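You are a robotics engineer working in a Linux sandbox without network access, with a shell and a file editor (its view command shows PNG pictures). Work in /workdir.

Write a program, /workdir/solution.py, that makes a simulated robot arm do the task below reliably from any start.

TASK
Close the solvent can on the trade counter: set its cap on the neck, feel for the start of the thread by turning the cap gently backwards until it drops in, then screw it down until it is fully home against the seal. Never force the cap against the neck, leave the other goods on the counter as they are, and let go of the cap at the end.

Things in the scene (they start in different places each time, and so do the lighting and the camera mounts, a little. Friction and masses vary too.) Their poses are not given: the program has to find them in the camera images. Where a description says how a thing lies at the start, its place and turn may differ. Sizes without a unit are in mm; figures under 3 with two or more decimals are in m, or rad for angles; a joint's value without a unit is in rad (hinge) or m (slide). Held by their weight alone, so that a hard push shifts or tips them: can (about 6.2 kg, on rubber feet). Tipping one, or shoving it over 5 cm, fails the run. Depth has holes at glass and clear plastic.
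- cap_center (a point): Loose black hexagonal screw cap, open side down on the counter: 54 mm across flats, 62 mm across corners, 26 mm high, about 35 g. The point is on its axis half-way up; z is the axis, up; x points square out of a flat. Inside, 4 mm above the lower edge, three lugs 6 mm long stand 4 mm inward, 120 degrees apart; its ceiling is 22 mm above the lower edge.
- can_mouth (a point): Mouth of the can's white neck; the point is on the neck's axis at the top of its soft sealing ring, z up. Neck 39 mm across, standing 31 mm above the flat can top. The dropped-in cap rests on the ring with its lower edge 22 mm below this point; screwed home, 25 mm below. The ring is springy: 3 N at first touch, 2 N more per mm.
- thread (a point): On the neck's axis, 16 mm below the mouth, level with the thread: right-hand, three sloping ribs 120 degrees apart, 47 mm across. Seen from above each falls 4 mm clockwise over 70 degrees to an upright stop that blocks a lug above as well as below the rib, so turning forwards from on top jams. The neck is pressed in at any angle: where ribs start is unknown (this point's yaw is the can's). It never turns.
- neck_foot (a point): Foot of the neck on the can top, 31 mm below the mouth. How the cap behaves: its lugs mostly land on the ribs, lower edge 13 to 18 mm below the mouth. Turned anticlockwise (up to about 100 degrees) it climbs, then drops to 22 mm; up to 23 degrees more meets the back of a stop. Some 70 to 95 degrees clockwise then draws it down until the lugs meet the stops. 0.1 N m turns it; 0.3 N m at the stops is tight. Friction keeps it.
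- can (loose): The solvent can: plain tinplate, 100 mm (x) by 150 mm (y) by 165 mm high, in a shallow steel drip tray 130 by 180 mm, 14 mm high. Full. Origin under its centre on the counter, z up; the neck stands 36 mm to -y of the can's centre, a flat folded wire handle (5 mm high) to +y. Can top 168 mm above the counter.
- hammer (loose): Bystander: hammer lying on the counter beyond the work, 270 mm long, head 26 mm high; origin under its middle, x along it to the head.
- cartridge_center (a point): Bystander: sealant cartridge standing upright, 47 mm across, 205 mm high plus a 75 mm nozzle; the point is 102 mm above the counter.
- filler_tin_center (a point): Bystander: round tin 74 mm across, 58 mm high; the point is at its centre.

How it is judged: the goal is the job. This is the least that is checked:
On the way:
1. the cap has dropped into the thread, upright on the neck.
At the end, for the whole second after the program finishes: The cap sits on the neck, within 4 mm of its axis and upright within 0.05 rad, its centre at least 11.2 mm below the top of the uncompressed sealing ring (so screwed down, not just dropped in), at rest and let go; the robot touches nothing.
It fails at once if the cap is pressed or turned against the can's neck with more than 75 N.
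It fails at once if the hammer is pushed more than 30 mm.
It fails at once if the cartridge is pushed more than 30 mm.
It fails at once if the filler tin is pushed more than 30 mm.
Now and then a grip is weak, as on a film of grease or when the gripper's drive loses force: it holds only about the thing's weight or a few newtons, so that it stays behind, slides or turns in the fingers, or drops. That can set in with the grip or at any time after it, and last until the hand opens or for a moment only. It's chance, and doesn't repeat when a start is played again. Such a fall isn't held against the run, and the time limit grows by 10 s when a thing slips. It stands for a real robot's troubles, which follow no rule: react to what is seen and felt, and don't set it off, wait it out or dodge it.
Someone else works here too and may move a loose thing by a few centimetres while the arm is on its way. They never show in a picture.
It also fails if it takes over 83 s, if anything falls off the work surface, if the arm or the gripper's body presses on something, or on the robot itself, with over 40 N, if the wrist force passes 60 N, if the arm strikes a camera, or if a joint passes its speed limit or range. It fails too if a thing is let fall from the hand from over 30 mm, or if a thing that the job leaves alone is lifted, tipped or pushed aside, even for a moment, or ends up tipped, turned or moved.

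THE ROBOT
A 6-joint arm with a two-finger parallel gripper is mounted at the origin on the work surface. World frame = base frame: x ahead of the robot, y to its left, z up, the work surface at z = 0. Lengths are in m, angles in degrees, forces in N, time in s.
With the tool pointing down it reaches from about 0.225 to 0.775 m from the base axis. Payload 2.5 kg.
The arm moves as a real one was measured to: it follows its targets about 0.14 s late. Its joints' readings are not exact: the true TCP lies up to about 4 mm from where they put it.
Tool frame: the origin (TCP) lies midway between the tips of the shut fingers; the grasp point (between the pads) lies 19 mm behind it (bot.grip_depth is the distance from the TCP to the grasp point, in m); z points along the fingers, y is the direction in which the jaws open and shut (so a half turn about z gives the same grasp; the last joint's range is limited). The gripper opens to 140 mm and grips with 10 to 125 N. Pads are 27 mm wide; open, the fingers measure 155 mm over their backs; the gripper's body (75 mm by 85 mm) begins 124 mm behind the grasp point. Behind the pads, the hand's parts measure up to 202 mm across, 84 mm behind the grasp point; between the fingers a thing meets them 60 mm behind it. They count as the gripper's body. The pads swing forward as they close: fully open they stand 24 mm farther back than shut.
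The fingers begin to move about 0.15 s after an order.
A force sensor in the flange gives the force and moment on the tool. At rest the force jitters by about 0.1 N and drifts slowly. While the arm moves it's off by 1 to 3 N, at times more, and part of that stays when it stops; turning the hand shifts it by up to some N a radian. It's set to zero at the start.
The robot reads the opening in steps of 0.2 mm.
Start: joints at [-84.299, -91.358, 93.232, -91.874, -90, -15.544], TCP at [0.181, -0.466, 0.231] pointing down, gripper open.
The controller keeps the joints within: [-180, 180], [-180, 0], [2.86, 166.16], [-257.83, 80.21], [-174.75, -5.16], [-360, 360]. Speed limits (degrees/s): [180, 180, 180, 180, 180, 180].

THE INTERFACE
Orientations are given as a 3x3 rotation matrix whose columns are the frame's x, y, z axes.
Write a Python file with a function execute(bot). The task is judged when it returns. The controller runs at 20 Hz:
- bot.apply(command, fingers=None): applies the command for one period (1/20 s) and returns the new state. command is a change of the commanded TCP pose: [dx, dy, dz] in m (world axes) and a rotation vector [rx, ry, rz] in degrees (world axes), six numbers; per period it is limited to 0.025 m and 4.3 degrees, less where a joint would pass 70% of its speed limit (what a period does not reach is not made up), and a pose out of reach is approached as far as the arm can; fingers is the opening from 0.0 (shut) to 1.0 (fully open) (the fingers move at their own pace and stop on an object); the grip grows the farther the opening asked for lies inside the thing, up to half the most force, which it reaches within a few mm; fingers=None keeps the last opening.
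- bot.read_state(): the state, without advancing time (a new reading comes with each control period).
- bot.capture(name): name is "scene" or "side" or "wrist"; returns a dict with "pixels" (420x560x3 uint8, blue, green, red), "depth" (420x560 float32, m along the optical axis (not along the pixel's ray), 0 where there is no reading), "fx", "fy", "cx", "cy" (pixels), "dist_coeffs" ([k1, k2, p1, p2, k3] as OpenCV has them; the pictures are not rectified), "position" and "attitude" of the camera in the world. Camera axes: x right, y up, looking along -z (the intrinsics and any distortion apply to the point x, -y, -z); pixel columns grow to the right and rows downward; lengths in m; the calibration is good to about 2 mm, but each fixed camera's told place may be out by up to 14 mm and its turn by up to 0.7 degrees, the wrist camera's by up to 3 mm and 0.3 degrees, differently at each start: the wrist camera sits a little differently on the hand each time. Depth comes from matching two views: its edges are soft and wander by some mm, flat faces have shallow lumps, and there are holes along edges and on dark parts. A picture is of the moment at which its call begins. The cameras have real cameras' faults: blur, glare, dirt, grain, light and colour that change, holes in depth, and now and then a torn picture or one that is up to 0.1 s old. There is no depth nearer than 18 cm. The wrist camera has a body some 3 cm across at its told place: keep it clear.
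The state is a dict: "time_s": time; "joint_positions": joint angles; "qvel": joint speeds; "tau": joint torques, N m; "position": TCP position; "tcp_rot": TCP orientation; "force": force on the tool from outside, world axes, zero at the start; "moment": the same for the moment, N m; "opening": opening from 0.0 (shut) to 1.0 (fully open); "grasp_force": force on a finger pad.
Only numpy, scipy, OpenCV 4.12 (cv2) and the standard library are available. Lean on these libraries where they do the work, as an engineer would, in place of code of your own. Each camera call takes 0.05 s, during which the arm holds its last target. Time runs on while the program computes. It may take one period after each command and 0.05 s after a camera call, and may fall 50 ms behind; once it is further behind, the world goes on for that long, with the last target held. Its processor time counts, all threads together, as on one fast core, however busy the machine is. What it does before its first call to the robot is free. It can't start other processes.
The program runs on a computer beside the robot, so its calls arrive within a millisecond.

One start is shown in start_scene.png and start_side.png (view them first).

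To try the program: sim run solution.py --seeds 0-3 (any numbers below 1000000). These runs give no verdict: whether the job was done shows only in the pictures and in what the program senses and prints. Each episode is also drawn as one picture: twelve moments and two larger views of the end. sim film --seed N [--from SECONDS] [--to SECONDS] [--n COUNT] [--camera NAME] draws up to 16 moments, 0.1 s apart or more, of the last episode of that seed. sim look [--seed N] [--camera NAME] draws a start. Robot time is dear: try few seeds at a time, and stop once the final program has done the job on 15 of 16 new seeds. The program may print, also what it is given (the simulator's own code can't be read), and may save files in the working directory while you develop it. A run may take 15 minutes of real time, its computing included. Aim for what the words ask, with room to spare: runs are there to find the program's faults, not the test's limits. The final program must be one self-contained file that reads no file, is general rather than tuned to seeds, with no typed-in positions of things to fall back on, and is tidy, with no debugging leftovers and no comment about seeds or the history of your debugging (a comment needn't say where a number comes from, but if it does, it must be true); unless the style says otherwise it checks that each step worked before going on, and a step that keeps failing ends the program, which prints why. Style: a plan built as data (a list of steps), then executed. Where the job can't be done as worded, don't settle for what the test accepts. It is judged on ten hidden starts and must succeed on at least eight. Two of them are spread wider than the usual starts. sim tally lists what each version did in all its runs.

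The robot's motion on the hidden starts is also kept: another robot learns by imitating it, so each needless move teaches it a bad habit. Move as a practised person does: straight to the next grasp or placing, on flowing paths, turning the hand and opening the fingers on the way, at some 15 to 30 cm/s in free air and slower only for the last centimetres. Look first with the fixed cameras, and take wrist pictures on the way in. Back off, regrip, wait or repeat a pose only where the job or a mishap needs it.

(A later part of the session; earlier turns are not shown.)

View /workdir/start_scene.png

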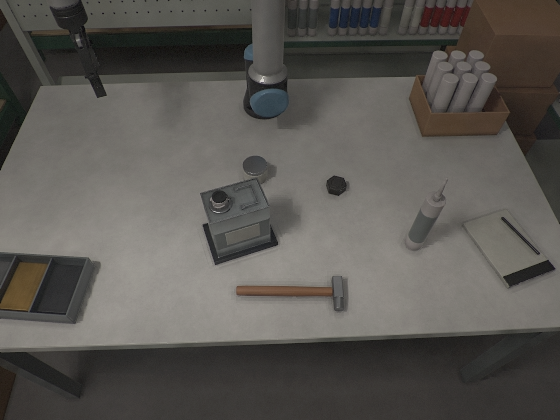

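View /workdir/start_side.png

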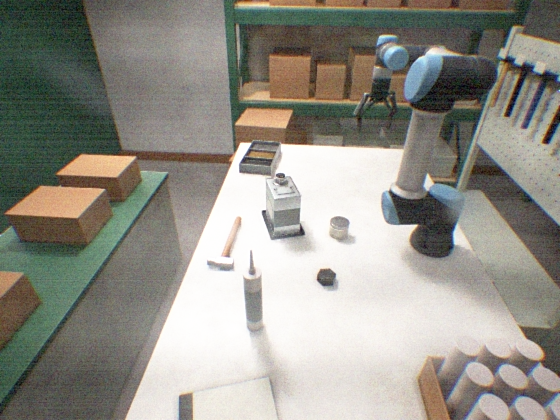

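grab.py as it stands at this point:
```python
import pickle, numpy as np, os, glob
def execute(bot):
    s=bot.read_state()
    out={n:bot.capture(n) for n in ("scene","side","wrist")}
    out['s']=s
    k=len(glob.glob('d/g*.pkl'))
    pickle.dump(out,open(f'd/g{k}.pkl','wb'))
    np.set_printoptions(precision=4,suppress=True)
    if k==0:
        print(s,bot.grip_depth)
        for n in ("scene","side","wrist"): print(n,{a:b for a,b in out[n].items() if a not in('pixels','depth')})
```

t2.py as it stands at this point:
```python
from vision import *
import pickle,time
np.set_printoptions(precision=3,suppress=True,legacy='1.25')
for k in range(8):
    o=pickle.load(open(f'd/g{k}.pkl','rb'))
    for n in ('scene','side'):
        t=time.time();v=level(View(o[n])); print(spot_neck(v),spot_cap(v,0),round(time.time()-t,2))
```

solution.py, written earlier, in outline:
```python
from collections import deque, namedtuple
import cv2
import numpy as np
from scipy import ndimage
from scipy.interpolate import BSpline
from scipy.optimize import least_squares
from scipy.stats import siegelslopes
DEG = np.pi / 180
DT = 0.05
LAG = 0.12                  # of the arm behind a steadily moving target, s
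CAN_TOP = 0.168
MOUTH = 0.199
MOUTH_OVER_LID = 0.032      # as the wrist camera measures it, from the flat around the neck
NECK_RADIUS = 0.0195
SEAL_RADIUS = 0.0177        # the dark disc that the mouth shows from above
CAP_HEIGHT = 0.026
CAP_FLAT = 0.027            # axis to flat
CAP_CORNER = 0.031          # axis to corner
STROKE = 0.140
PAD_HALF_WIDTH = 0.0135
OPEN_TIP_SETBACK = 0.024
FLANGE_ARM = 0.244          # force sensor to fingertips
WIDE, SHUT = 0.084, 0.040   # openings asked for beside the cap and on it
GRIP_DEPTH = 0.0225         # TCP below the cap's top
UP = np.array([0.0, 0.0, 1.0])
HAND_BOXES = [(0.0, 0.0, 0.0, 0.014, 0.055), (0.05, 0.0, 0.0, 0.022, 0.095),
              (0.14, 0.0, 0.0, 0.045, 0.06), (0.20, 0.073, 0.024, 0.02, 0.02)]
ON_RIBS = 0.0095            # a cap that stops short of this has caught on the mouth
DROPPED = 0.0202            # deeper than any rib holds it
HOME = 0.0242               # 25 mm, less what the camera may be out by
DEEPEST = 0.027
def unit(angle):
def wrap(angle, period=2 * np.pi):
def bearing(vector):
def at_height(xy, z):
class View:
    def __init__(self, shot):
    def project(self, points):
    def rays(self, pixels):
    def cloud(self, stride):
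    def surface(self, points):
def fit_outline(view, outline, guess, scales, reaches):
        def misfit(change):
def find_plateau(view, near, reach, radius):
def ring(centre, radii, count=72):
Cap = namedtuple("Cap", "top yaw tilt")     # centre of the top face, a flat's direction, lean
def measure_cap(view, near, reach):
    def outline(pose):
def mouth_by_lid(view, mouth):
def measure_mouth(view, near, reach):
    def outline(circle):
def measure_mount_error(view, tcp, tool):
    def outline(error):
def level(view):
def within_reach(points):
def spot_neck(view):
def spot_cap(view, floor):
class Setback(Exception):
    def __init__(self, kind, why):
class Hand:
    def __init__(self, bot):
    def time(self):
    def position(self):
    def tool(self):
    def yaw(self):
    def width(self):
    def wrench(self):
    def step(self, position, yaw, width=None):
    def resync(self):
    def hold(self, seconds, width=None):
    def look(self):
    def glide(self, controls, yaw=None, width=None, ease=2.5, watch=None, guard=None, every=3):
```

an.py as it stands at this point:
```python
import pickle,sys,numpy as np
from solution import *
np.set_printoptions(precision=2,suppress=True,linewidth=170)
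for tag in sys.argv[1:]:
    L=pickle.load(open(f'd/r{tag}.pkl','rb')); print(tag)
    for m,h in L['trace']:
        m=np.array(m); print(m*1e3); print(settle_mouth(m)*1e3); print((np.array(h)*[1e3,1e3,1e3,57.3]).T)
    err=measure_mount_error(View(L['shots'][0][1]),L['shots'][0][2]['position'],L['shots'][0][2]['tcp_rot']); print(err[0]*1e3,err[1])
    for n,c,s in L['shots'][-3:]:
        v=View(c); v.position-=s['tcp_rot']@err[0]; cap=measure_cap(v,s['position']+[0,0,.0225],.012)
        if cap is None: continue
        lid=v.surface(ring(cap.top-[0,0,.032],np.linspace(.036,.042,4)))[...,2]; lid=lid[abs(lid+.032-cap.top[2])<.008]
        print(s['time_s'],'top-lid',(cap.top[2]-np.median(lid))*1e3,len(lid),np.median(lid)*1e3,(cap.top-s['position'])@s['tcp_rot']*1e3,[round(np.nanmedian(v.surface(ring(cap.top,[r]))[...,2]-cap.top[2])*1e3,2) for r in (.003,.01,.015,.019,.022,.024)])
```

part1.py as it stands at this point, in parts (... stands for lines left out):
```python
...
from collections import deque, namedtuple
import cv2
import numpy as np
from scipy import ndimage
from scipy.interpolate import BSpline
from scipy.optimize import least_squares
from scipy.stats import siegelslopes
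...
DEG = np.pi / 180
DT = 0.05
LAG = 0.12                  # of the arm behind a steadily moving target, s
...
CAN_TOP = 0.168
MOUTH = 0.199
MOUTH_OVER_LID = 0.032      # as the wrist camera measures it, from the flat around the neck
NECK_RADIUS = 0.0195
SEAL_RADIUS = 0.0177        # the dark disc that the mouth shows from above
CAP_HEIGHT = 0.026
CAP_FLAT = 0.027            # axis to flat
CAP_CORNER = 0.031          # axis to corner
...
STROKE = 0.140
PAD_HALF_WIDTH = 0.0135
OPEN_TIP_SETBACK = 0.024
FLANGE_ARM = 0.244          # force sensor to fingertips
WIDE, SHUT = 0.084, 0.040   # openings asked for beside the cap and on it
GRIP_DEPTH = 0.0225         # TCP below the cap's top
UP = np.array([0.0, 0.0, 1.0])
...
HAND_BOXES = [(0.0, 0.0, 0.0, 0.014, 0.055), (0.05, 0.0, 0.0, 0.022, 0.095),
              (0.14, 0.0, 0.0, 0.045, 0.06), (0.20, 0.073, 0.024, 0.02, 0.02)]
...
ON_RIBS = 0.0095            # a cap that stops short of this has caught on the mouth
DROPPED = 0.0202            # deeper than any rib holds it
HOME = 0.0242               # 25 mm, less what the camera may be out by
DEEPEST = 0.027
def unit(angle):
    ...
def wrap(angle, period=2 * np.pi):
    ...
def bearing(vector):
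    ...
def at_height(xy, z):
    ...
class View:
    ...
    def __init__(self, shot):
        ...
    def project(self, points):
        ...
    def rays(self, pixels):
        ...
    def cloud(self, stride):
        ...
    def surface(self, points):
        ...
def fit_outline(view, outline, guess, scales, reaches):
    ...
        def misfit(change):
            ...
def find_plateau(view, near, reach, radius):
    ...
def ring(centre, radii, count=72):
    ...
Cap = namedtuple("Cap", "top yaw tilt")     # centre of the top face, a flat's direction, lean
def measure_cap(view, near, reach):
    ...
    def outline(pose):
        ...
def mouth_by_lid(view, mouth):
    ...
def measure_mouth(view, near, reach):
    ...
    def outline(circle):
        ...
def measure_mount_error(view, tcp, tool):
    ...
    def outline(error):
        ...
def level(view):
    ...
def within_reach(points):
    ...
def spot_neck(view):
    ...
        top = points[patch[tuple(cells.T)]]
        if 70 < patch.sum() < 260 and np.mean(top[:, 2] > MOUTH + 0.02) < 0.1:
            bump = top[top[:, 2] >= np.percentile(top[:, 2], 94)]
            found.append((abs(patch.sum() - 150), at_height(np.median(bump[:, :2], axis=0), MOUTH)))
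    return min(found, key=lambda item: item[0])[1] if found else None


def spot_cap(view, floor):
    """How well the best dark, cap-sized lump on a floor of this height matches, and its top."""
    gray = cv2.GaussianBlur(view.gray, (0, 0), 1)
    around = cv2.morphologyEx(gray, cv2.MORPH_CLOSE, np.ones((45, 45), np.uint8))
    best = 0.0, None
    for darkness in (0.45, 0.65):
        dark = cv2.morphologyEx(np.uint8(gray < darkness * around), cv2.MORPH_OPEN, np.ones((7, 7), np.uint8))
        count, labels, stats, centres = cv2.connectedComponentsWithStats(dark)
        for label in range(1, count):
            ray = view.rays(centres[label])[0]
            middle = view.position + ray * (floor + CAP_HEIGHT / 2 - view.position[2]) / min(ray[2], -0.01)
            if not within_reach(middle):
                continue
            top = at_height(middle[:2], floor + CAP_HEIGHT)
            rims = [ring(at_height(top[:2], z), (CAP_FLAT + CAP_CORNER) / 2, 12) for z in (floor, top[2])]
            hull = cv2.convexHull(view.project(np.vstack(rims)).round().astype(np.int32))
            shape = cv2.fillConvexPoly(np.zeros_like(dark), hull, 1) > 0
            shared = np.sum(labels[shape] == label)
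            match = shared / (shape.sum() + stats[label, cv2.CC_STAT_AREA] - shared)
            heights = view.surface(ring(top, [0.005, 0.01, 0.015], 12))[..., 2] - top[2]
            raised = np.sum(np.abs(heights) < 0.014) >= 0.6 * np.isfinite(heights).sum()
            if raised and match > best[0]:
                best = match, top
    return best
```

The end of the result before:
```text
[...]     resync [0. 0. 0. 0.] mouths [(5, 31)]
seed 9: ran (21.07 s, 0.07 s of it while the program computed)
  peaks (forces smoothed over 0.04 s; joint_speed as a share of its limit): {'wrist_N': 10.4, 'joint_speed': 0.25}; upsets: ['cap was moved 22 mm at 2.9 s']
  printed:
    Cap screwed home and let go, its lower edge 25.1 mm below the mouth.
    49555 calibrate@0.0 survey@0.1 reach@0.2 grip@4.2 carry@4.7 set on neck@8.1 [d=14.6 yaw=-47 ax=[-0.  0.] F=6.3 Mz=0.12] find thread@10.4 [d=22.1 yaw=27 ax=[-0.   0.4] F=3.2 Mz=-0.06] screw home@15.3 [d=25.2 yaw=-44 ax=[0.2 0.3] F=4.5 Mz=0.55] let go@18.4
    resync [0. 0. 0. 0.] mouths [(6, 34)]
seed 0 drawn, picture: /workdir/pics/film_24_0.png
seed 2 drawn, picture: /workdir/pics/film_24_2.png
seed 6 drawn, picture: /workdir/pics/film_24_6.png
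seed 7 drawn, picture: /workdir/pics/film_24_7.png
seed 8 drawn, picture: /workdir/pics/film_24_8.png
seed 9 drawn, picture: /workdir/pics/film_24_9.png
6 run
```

```bash
cd /workdir; cat > plot.py <<'E'
import pickle,sys,numpy as np,cv2
rows=[]
for tag in sys.argv[1:]:
    S=pickle.load(open(f'd/r{tag}.pkl','rb'))['st']; t=np.array([s['time_s'] for s in S]); P=np.array([s['position'] for s in S])
    v=np.linalg.norm(np.diff(P,axis=0),axis=1)/np.diff(t); y=np.unwrap([np.arctan2(s['tcp_rot'][1,0],s['tcp_rot'][0,0]) for s in S])
    W=np.array([np.r_[s['force'],s['moment']]-s['zero'] for s in S])
    im=np.full((260,1700,3),255,np.uint8)
    def L(x,yy,c): cv2.polylines(im,[np.c_[x,yy].astype(np.int32)],False,c,1,cv2.LINE_AA)
    k=1000/t[-1]
    for g in (0,.1,.2,.3): L([0,1000],[230-g*700]*2,(220,220,220))
    L(t[1:]*k,230-v*700,(255,0,0)); L(t*k,230-P[:,2]*700,(0,150,0)); L(t*k,130-(y-y.mean())*50,(0,0,255)); L(t*k,230-W[:,2]*7,(0,0,0))
    L(1200+P[:,1]*380,230-P[:,2]*700,(0,150,0)); L(1560+P[:,1]*280,-20+P[:,0]*350,(200,0,200))
    cv2.putText(im,tag,(5,15),0,.5,(0,0,0)); rows.append(im)
cv2.imwrite('pics/t.png',np.vstack(rows))
E
python3 plot.py 46904 63649 50449 84813 49555; sim run dev.py --seeds 10-17 | grep -v drawn
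```

View /workdir/pics/t.png

```text
seed 10: ran (21.0 s, 0.05 s of it while the program computed)
  peaks (forces smoothed over 0.04 s; joint_speed as a share of its limit): {'wrist_N': 10.31, 'joint_speed': 0.31}
  printed:
    Cap screwed home and let go, its lower edge 24.6 mm below the mouth.
    49954 calibrate@0.0 survey@0.1 reach@0.2 grip@4.0 carry@4.5 set on neck@8.1 [d=15.2 yaw=-52 ax=[0. 0.] F=4.6 Mz=0.10] find thread@10.4 [d=22.2 yaw=20 ax=[-0.7 -1.1] F=3.0 Mz=0.03] screw home@15.1 [d=25.0 yaw=-52 ax=[-0.3 -1. ] F=3.8 Mz=0.59] let go@18.3
    resync [0. 0. 0. 0.] mouths [(6, 34)]
seed 11: ran (16.65 s, 0.05 s of it while the program computed)
  peaks (forces smoothed over 0.04 s; joint_speed as a share of its limit): {'wrist_N': 8.25, 'joint_speed': 0.41}
  printed:
    Cap screwed home and let go, its lower edge 24.9 mm below the mouth.
    40182 calibrate@0.0 survey@0.1 reach@0.1 grip@3.5 carry@4.0 set on neck@7.5 [d=20.4 yaw=89 ax=[-0.  0.] F=0.1 Mz=0.00] find thread@10.4 [d=22.1 yaw=89 ax=[-0.  0.] F=3.3 Mz=0.00] screw home@10.7 [d=25.1 yaw=16 ax=[-0.7  1. ] F=2.6 Mz=0.42] let go@13.9
    resync [0. 0. 0. 0.] mouths [(3, 36)]
seed 12: ran (18.9 s, 0.05 s of it while the program computed)
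  peaks (forces smoothed over 0.04 s; joint_speed as a share of its limit): {'wrist_N': 7.89, 'joint_speed': 0.28}
  printed:
    Cap screwed home and let go, its lower edge 24.6 mm below the mouth.
    51948 calibrate@0.0 survey@0.1 reach@0.2 grip@4.5 carry@5.0 set on neck@8.6 [d=20.5 yaw=-45 ax=[0. 0.] F=-0.3 Mz=-0.01] find thread@11.4 [d=22.6 yaw=-45 ax=[-0.  0.] F=3.8 Mz=0.01] screw home@11.8 [d=24.7 yaw=-130 ax=[-0.  -0.4] F=4.9 Mz=0.63] let go@16.2
    resync [0. 0. 0. 0.] mouths [(4, 45)]
seed 13: ran (20.62 s, 0.07 s of it while the program computed)
  peaks (forces smoothed over 0.04 s; joint_speed as a share of its limit): {'wrist_N': 9.43, 'joint_speed': 0.29}; upsets: ['cap was moved 32 mm at 3.1 s']
  printed:
    Cap screwed home and let go, its lower edge 24.9 mm below the mouth.
    67239 calibrate@0.0 survey@0.1 reach@0.2 grip@4.8 carry@5.3 set on neck@9.0 [d=17.3 yaw=-71 ax=[0. 0.] F=6.0 Mz=-0.01] find thread@11.6 [d=22.6 yaw=-25 ax=[-0.1 -0.2] F=3.2 Mz=0.04] screw home@14.8 [d=25.1 yaw=-97 ax=[-0.  -0.3] F=4.6 Mz=0.53] let go@17.9
    resync [0. 0. 0. 0.] mouths [(5, 34)]
seed 14: ran (20.0 s, 0.05 s of it while the program computed)
  peaks (forces smoothed over 0.04 s; joint_speed as a share of its limit): {'wrist_N': 10.36, 'joint_speed': 0.3}
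  printed:
    Cap screwed home and let go, its lower edge 24.8 mm below the mouth.
    63379 calibrate@0.0 survey@0.1 reach@0.2 grip@4.2 carry@4.7 set on neck@8.0 [d=18.2 yaw=-35 ax=[-0.  0.] F=8.5 Mz=-0.03] find thread@10.6 [d=22.1 yaw=24 ax=[-1.4 -0.4] F=3.5 Mz=-0.03] screw home@14.2 [d=24.9 yaw=-48 ax=[-1.2 -0.5] F=3.4 Mz=0.54] let go@17.3
    resync [0. 0. 0. 0.] mouths [(3, 44)]
seed 15: ran (17.55 s, 0.05 s of it while the program computed)
  peaks (forces smoothed over 0.04 s; joint_speed as a share of its limit): {'wrist_N': 8.32, 'joint_speed': 0.42}
  printed:
    Cap screwed home and let go, its lower edge 24.7 mm below the mouth.
    46204 calibrate@0.0 survey@0.1 reach@0.2 grip@3.0 carry@3.5 set on neck@7.2 [d=14.6 yaw=58 ax=[-0. -0.] F=8.5 Mz=0.01] find thread@9.4 [d=21.9 yaw=79 ax=[0.1 0.3] F=3.0 Mz=0.02] screw home@11.8 [d=24.9 yaw=8 ax=[-0.1  0.4] F=3.8 Mz=0.51] let go@14.8
    resync [0. 0. 0. 0.] mouths [(5, 45)]
seed 16: stopped at 3.16 s: the force at the wrist passed 60 N (3.16 s, 0.05 s of it while the program computed)
  peaks (forces smoothed over 0.04 s; joint_speed as a share of its limit): {'wrist_N': 65.64, 'joint_speed': 0.33}; upsets: ['cap was moved 20 mm at 2.9 s']
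  printed:
    Traceback (most recent call last):
      File "/workdir/dev.py", line 944, in execute
        try: _ex(_Bot(bot))
             ~~~^^^^^^^^^^^
      File "/workdir/dev.py", line 912, in execute
        step.action(job)
        ~~~~~~~~~~~^^^^^
      File "/workdir/dev.py", line 937, in f
        job.bot.job=job; job.hand.state=job.bot.read_state(); _LOG['steps'].append((step.name,round(job.hand.time,1))); step.action(job)
                                                                                                                        ~~~~~~~~~~~^^^^^
      File "/workdir/dev.py", line 829, in search
        hand.glide([hand.target, hand.target + rise * UP], width=WIDE, ease=5.0)
        ~~~~~~~~~~^^^^^^^^^^^^^^^^^^^^^^^^^^^^^^^^^^^^^^^^^^^^^^^^^^^^^^^^^^^^^^
      File "/workdir/dev.py", line 423, in glide
        self.step(np.array([np.interp(clock, times, axis) for axis in path.T]) + shift[:3],
        ~~~~~~~~~^^^^^^^^^^^^^^^^^^^^^^^^^^^^^^^^^^^^^^^^^^^^^^^^^^^^^^^^^^^^^^^^^^^^^^^^^^
      File "/workdir/dev.py", line 361, in step
        self.state = self.bot.apply(np.r_[move, 0.0, 0.0, turn / DEG], fingers)
                     ~~~~~~~~~~~~~~^^^^^^^^^^^^^^^^^^^^^^^^^^^^^^^^^^^^^^^^^^^^
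      File "/workdir/dev.py", line 932, in apply
        st=s.b.apply(c,f); j=s.job
    Over: ended
    
    During handling of the above exception, another exception occurred:
    
    Traceback (most recent call last):
      File "/workdir/dev.py", line 948, in execute
        print('resync',(np.sum([np.abs(t[2]) for t in _LOG['trace'] if t[0]=='resync'],0)*[1e3,1e3,1e3,57]).round(1),'mouths',[(len(t[1]),round(t[1][-1][3]*1e3)) for t in _LOG['trace'] if t[0]=='carry'])
                        ~~~~~~~~~~~~~~~~~~~~~~~~~~~~~~~~~~~~~~~~~~~~~~~~~~~~~~~~~~~~~~~~~^~~~~~~~~~~~~~~~~
    TypeError: can't multiply sequence by non-int of type 'numpy.float64'
    0.1 s, survey: no upright cap in the fixed cameras' pictures
    0.2 s, survey: no upright cap in the fixed cameras' pictures
    3.1 s, reach: the cap is not under the hand
    73574 calibrate@0.0 survey@0.1 survey@0.1 survey@0.2 reach@0.4 search@3.1
seed 17: ran (18.5 s, 0.05 s of it while the program computed)
  peaks (forces smoothed over 0.04 s; joint_speed as a share of its limit): {'wrist_N': 9.68, 'joint_speed': 0.23}
  printed:
    Cap screwed home and let go, its lower edge 24.9 mm below the mouth.
    63854 calibrate@0.0 survey@0.1 reach@0.1 grip@2.8 carry@3.2 set on neck@6.7 [d=18.0 yaw=4 ax=[-0. -0.] F=7.8 Mz=-0.01] find thread@9.3 [d=22.2 yaw=59 ax=[-0.5  0.4] F=3.5 Mz=-0.07] screw home@12.7 [d=25.1 yaw=-13 ax=[-0.5  0.4] F=4.7 Mz=0.59] let go@15.8
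    resync [0. 0. 0. 0.] mouths [(6, 46)]
8 run
```

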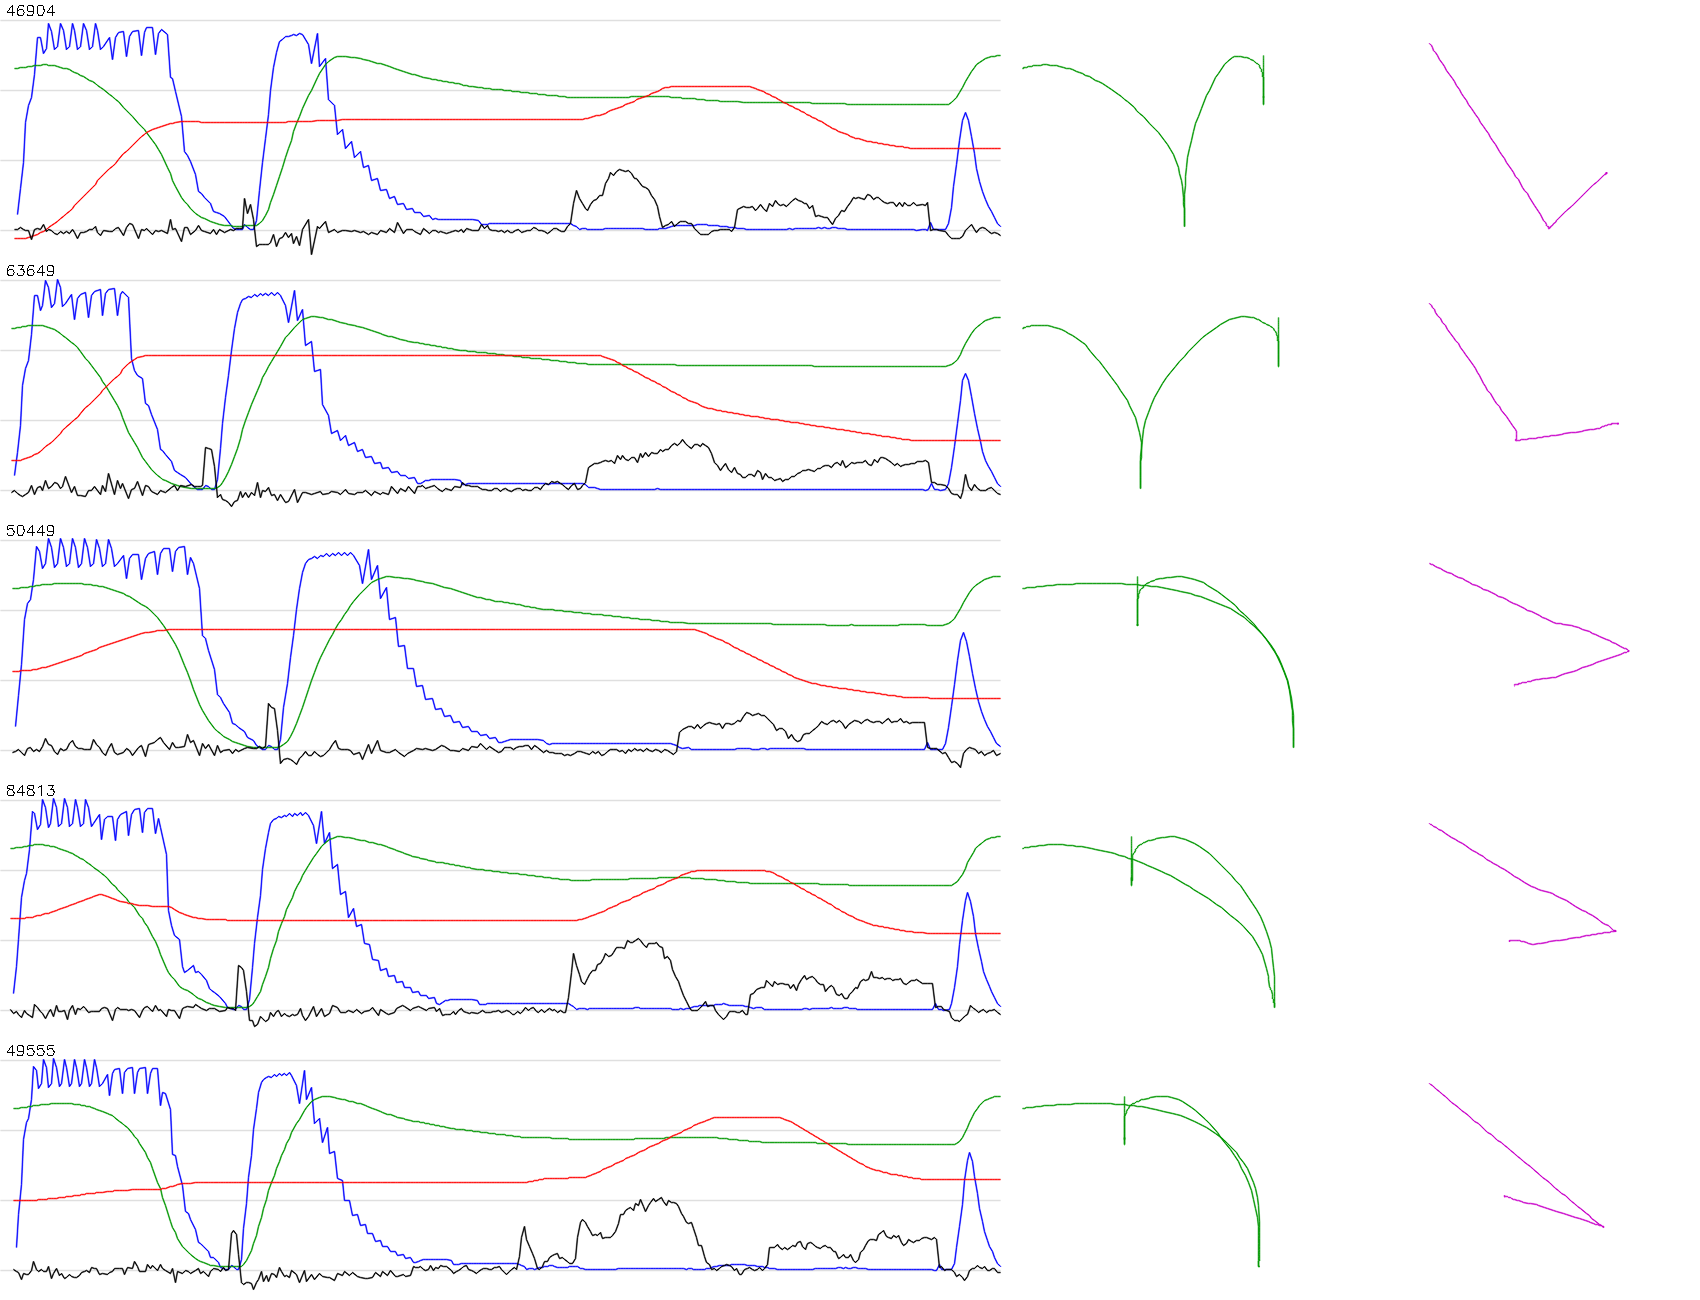

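```bash
cd /workdir; sed -i "s/print('resync',(np.sum(\[/print('resync',(np.sum([np.zeros(4)]+[/" devtail.py; rm d/g[0-9].pkl.bak 2>/dev/null; sim film --seed 16 --n 8 --camera scene; sim run grab.py --seeds 16 | tail -1; ls d pics | tr '\n' ' '
```

```bash
cd /workdir; python3 - <<'E'
from solution import *
import pickle,v
o=pickle.load(open('d/g8.pkl','rb'))
cv2.imwrite('pics/w.png',np.vstack([np.hstack([o[n]['pixels'],v.hm(o[n])]) for n in('scene','side')]))
for n in('scene','side'):
    w=level(View(o[n])); print(spot_cap(w,0),spot_neck(w))
E
ls -t pics | head -3
```

View /workdir/pics/w.png

```text
picture: /workdir/pics/part_0_16.png
1 run
d: e514.pkl e543.pkl e552.pkl e701.pkl g0.pkl g1.pkl g2.pkl g3.pkl g4.pkl g5.pkl g6.pkl g7.pkl g8.pkl r39012.pkl r40182.pkl r46204.pkl r46904.pkl r49555.pkl r49954.pkl r50449.pkl r51948.pkl r63379.pkl r63649.pkl r63854.pkl r67239.pkl r84813.pkl x487.pkl x563.pkl  pics: a0.png a1.png film_12_0.png film_12_1.png film_12_2.png film_12_3.png film_14_4.png film_14_5.png film_18_0.png film_18_1.png film_18_2.png film_18_3.png film_24_0.png film_24_2.png film_24_6.png film_24_7.png film_24_8.png film_24_9.png film_32_10.png film_32_11.png film_32_12.png film_32_13.png film_32_14.png film_32_15.png film_32_16.png film_32_17.png m46904.png m53158.png m65475.png part_0_16.png t.png w.png
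```

```text
(np.float64(0.5990338164251208), array([ 0.53247212, -0.13323184,  0.026     ])) [0.54448052 0.03707703 0.199     ]
(np.float64(0.8208469055374593), array([0.35208759, 0.03400641, 0.026     ])) [0.54599117 0.03135812 0.199     ]
w.png
part_0_16.png
film_32_17.png
```

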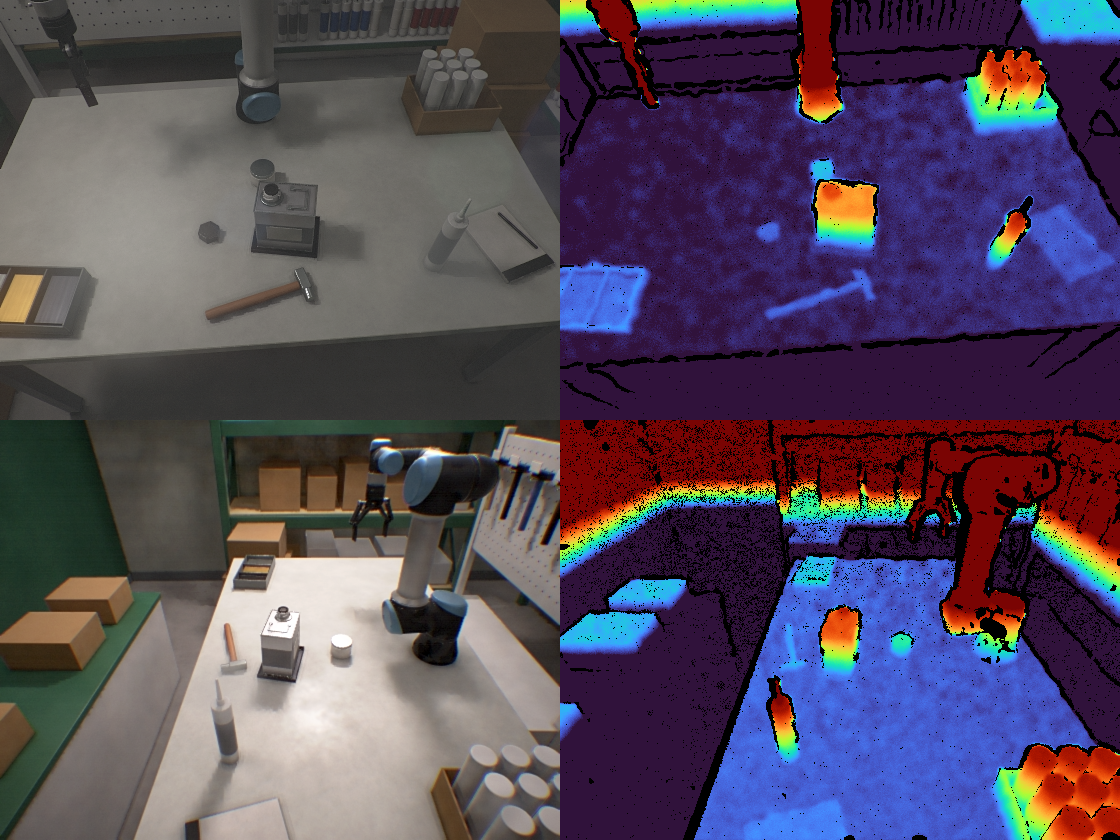

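```bash
cd /workdir; cat > grab.py <<'E'
import pickle
def execute(bot):
    s=bot.read_state()
    out={n:bot.capture(n) for n in ("scene","side","wrist")}
    out['s']=s
    pickle.dump(out,open('d/g%d.pkl'%(out['scene']['position'][0]*1e6%1e5),'wb'))
E
sim run grab.py --seeds 100-123 | tail -1
python3 - <<'E'
s=open('part1.py').read()
i=s.index('def spot_cap')
s=s[:i]+'''def spot_caps(view):
    """Cap-sized lumps on the counter in a fixed camera's view, as (score, top); the cap scores about 1."""
    grid = np.stack(np.meshgrid(np.arange(0.1, 0.85, 0.006), np.arange(-0.7, 0.7, 0.006), indexing="ij"), axis=-1)
    heights = np.nan_to_num(view.surface(at_height(grid, CAP_HEIGHT))[..., 2]).clip(-0.01, 0.05)
    lumps = ndimage.gaussian_filter(heights, 2.5) - ndimage.gaussian_filter(heights, 7)
    peaks = (lumps == ndimage.maximum_filter(lumps, 7)) & (lumps > 0.003) & within_reach(grid)
    found = []
    for top in at_height(grid[peaks], CAP_HEIGHT):
        inner, outer = ring(top, [0.006, 0.011, 0.016], 24), ring(top, [0.05, 0.056], 24)
        face, floor = view.surface(inner)[..., 2], view.surface(outer)[..., 2]
        face, open_floor = face[np.isfinite(face)], floor < 0.045
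        if len(face) < 20 or open_floor.mean() < 0.55:
            continue
        low, high = np.percentile(face, [15, 90]) - np.median(floor[open_floor])
        clutter = np.percentile(floor[open_floor], 92) - np.median(floor[open_floor])
        if high > CAP_HEIGHT + 0.01:
            continue
        shade, light = (np.median(ndimage.map_coordinates(view.gray, view.project(points).T[::-1], order=1))
                        for points in (inner.reshape(-1, 3), outer[open_floor]))
        darkness = np.interp(shade / max(light, 1.0), [0.5, 1.0], [1.0, 0.4])
        found.append((min(low - clutter, 0.015) / 0.015 * darkness * open_floor.mean(), top))
    return found
'''
open('part1.py','w').write(s)
E
cat > t2.py <<'E'
from part1 import *
import pickle,time,glob
np.set_printoptions(precision=3,suppress=True,legacy='1.25')
ims=[]
for f in sorted(glob.glob('d/g*.pkl')):
    o=pickle.load(open(f,'rb')); out=f
    for n in ('scene','side'):
        t=time.time();v=level(View(o[n])); c=sorted(spot_caps(v),key=lambda a:-a[0]); m=spot_neck(v)
        out+=' | %s '%(None if m is None else m[:2])+' '.join('%.2f%s'%(a,b[:2]) for a,b in c[:2] if a>0.05)
        if n=='scene':
            im=o[n]['pixels'].copy(); cv2.circle(im,tuple(v.project(c[0][1]).astype(int)),16,(0,0,255));cv2.circle(im,tuple(v.project(m).astype(int)),3,(0,255,0),-1); ims.append(im[120:350,120:480])
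    e,sh=measure_mount_error(View(o['wrist']),o['s']['position'],o['s']['tcp_rot'])
    print(out,'|',(e*1e3).round(1),round(sh,2))
print(time.time()-t)
ims+=[ims[0]*0]*(-len(ims)%6)
cv2.imwrite('pics/t.png',np.vstack([np.hstack(ims[i:i+6]) for i in range(0,len(ims),6)]))
E
python3 t2.py
```

View /workdir/pics/t.png

```text
24 run
d/g0.pkl | [ 0.657 -0.161] 0.96[0.538 0.152] 0.24[0.784 0.116] | [ 0.646 -0.154] 0.88[0.526 0.152] 0.30[0.76  0.122] | [-1.4 -1.1 -1.2] 0.86
d/g1.pkl | [0.534 0.081] 1.00[ 0.52 -0.1 ] 0.55[0.736 0.092] | [0.531 0.097] 0.43[0.718 0.104] | [-0.3  1.1 -2.3] 0.66
d/g2.pkl | [0.547 0.17 ] 1.00[ 0.7  -0.04] 0.47[ 0.802 -0.19 ] | [0.552 0.176] 0.92[ 0.706 -0.028] 0.57[0.772 0.038] | [-1.8  1.7 -1.9] 0.71
d/g3.pkl | [0.523 0.216] 1.00[ 0.556 -0.136] 0.56[0.736 0.098] | [0.539 0.222] 0.98[ 0.574 -0.136] 0.34[ 0.772 -0.124] | [-2.6  1.7 -0.2] 0.71
d/g4.pkl | [ 0.425 -0.166] 1.00[0.556 0.278] 0.31[0.76  0.104] | [ 0.433 -0.154] 1.00[0.568 0.284] 0.51[0.76  0.116] | [0.4 1.  1.4] 0.84
d/g40386.pkl | [ 0.479 -0.156] 1.00[0.586 0.242] | [ 0.49  -0.143] 0.28[ 0.778 -0.1  ] 0.08[ 0.598 -0.004] | [-2.   1.1 -2.2] 0.77
d/g40573.pkl | [0.487 0.067] 0.98[ 0.526 -0.202] 0.47[ 0.76  -0.196] | [0.484 0.087] 0.43[ 0.766 -0.19 ] 0.28[0.772 0.032] | [-0.3  1.4 -2.5] 0.71
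d/g42038.pkl | [0.609 0.203] 1.00[ 0.478 -0.052] 0.19[0.736 0.122] | [0.605 0.19 ] 0.98[ 0.472 -0.07 ] 0.08[ 0.706 -0.106] | [-1.1  1.5  0.9] 0.75
d/g43344.pkl | [ 0.431 -0.239] 0.90[0.424 0.032] 0.61[ 0.772 -0.094] | [ 0.429 -0.201] 0.98[0.418 0.068] 0.30[ 0.76  -0.046] | [-1.7  2.4 -0.5] 0.84
d/g43663.pkl | [0.572 0.119] 1.00[ 0.466 -0.118] 0.25[0.742 0.152] | [0.587 0.131] 0.82[ 0.478 -0.106] 0.29[ 0.748 -0.076] | [-0.1  0.   0.4] 0.86
d/g49027.pkl | [0.497 0.213] 1.00[ 0.454 -0.16 ] 0.50[ 0.694 -0.052] | [0.493 0.217] 0.96[ 0.454 -0.16 ] 0.15[0.736 0.146] | [ 0.4  3.7 -1.3] 0.71
d/g5.pkl | [ 0.543 -0.162] 0.91[0.448 0.242] 0.46[0.712 0.182] | [ 0.528 -0.134] 1.00[0.43  0.266] 0.07[ 0.292 -0.322] | [-0.4  1.8 -2.9] 0.86
d/g51062.pkl | [0.497 0.163] 1.00[ 0.61  -0.124] 0.49[0.706 0.14 ] | [0.504 0.167] 1.00[ 0.622 -0.124] 0.05[ 0.364 -0.562] | [ 1.6  2.9 -1.8] 0.71
d/g53006.pkl | [ 0.412 -0.181] 1.00[0.58  0.086] 0.34[ 0.682 -0.058] | [ 0.429 -0.176] 0.79[0.598 0.074] 0.41[0.742 0.158] | [-1.   1.5 -1.1] 0.77
d/g55941.pkl | [ 0.59  -0.056] 0.80[0.538 0.194] 0.46[ 0.682 -0.136] | [ 0.593 -0.06 ] 1.00[0.532 0.188] 0.26[0.76  0.068] | [-0.7  0.8 -2.1] 0.64
d/g57513.pkl | [ 0.603 -0.009] 0.98[ 0.562 -0.172] 0.53[ 0.76 -0.13] | [0.605 0.001] 0.24[ 0.766 -0.1  ] 0.14[0.76  0.098] | [0.8 1.4 1.8] 0.73
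d/g57936.pkl | [ 0.41  -0.124] 1.00[0.58  0.272] 0.47[ 0.73  -0.088] | [ 0.425 -0.11 ] 0.72[0.592 0.278] 0.37[0.79  0.134] | [-2.3  0.7  0.9] 0.75
d/g59776.pkl | [0.537 0.002] 0.57[ 0.568 -0.19 ] 0.21[0.784 0.074] | [0.537 0.019] 0.09[0.778 0.092] 0.08[ 0.628 -0.4  ] | [ 0.2 -0.5 -0.5] 0.71
d/g6.pkl | [ 0.51  -0.229] 1.00[0.478 0.278] 0.53[0.694 0.08 ] | [ 0.512 -0.219] 0.94[0.49 0.29] 0.55[0.694 0.086] | [1.6 1.8 0.3] 0.8
d/g62140.pkl | [0.469 0.087] 0.65[ 0.442 -0.058] 0.29[ 0.766 -0.064] | [0.46  0.109] 0.50[0.76  0.188] 0.16[ 0.76  -0.022] | [-3.6  1.7 -2.2] 0.8
d/g64440.pkl | [ 0.609 -0.226] 0.98[0.544 0.038] 0.40[0.724 0.014] | [ 0.612 -0.239] 1.00[0.544 0.032] 0.44[0.718 0.008] | [-1.1  1.1  0.7] 0.84
d/g65193.pkl | [ 0.565 -0.255] 1.00[0.484 0.308] 0.11[0.778 0.116] | [ 0.545 -0.258] 1.00[0.466 0.302] 0.55[ 0.718 -0.07 ] | [ 0.5  3.9 -1.1] 0.86
d/g68098.pkl | [ 0.676 -0.165] 0.98[0.466 0.176] 0.15[0.748 0.14 ] | [ 0.693 -0.155] 1.00[0.49  0.182] 0.29[0.76  0.152] | [ 2.2  1.6 -0.5] 0.86
d/g69799.pkl | [0.462 0.285] 1.00[ 0.502 -0.094] 0.18[0.682 0.038] | [0.464 0.301] 0.94[ 0.508 -0.088] 0.47[0.682 0.05 ] | [ 2.3 -0.6 -0.4] 0.82
d/g7.pkl | [0.528 0.17 ] 1.00[ 0.568 -0.1  ] 0.54[ 0.67  -0.136] | [0.528 0.188] 0.71[ 0.58  -0.106] 0.09[0.76 0.08] | [-0.6  0.4 -1.6] 0.71
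d/g72755.pkl | [ 0.601 -0.258] 1.00[0.43  0.176] 0.15[0.76  0.056] | [ 0.593 -0.249] 0.97[0.43  0.194] 0.77[0.748 0.074] | [1.2 0.7 2.3] 0.73
d/g72830.pkl | [0.49  0.202] 0.98[ 0.538 -0.142] 0.48[0.688 0.11 ] | [0.471 0.212] 0.85[ 0.52  -0.136] 0.06[ 0.238 -0.7  ] | [ 0.3  2.8 -1.4] 0.71
d/g74066.pkl | [ 0.517 -0.294] 1.00[0.64  0.068] 0.41[ 0.688 -0.172] | [ 0.505 -0.283] 0.98[0.634 0.074] 0.41[0.73  0.038] | [0.  1.6 0.5] 0.8
d/g74594.pkl | [0.479 0.149] 1.00[ 0.436 -0.22 ] 0.18[0.682 0.098] | [0.479 0.151] 0.89[ 0.442 -0.232] 0.27[ 0.706 -0.124] | [0.9 0.8 2.1] 0.82
d/g75071.pkl | [0.632 0.221] 1.00[ 0.562 -0.094] 0.11[ 0.688 -0.094] | [0.613 0.232] 0.96[ 0.544 -0.082] 0.09[ 0.67 -0.1 ] | [-1.8  0.4 -1.2] 0.73
d/g8.pkl | [0.544 0.037] 0.84[ 0.538 -0.136] 0.42[0.712 0.104] | [0.546 0.031] 0.50[0.718 0.092] | [-2.3  0.7 -2.1] 0.75
d/g81963.pkl | [ 0.558 -0.265] 0.89[0.544 0.152] 0.34[ 0.724 -0.112] | [ 0.563 -0.262] 0.98[0.532 0.152] 0.33[0.742 0.092] | [-2.3  0.8 -1. ] 0.8
d/g82751.pkl | [ 0.685 -0.224] 1.00[0.616 0.152] 0.23[0.79  0.152] | [ 0.676 -0.218] 0.98[0.604 0.146] 0.24[0.778 0.146] | [-1.4  1.2 -2.1] 0.86
0.036224365234375
```

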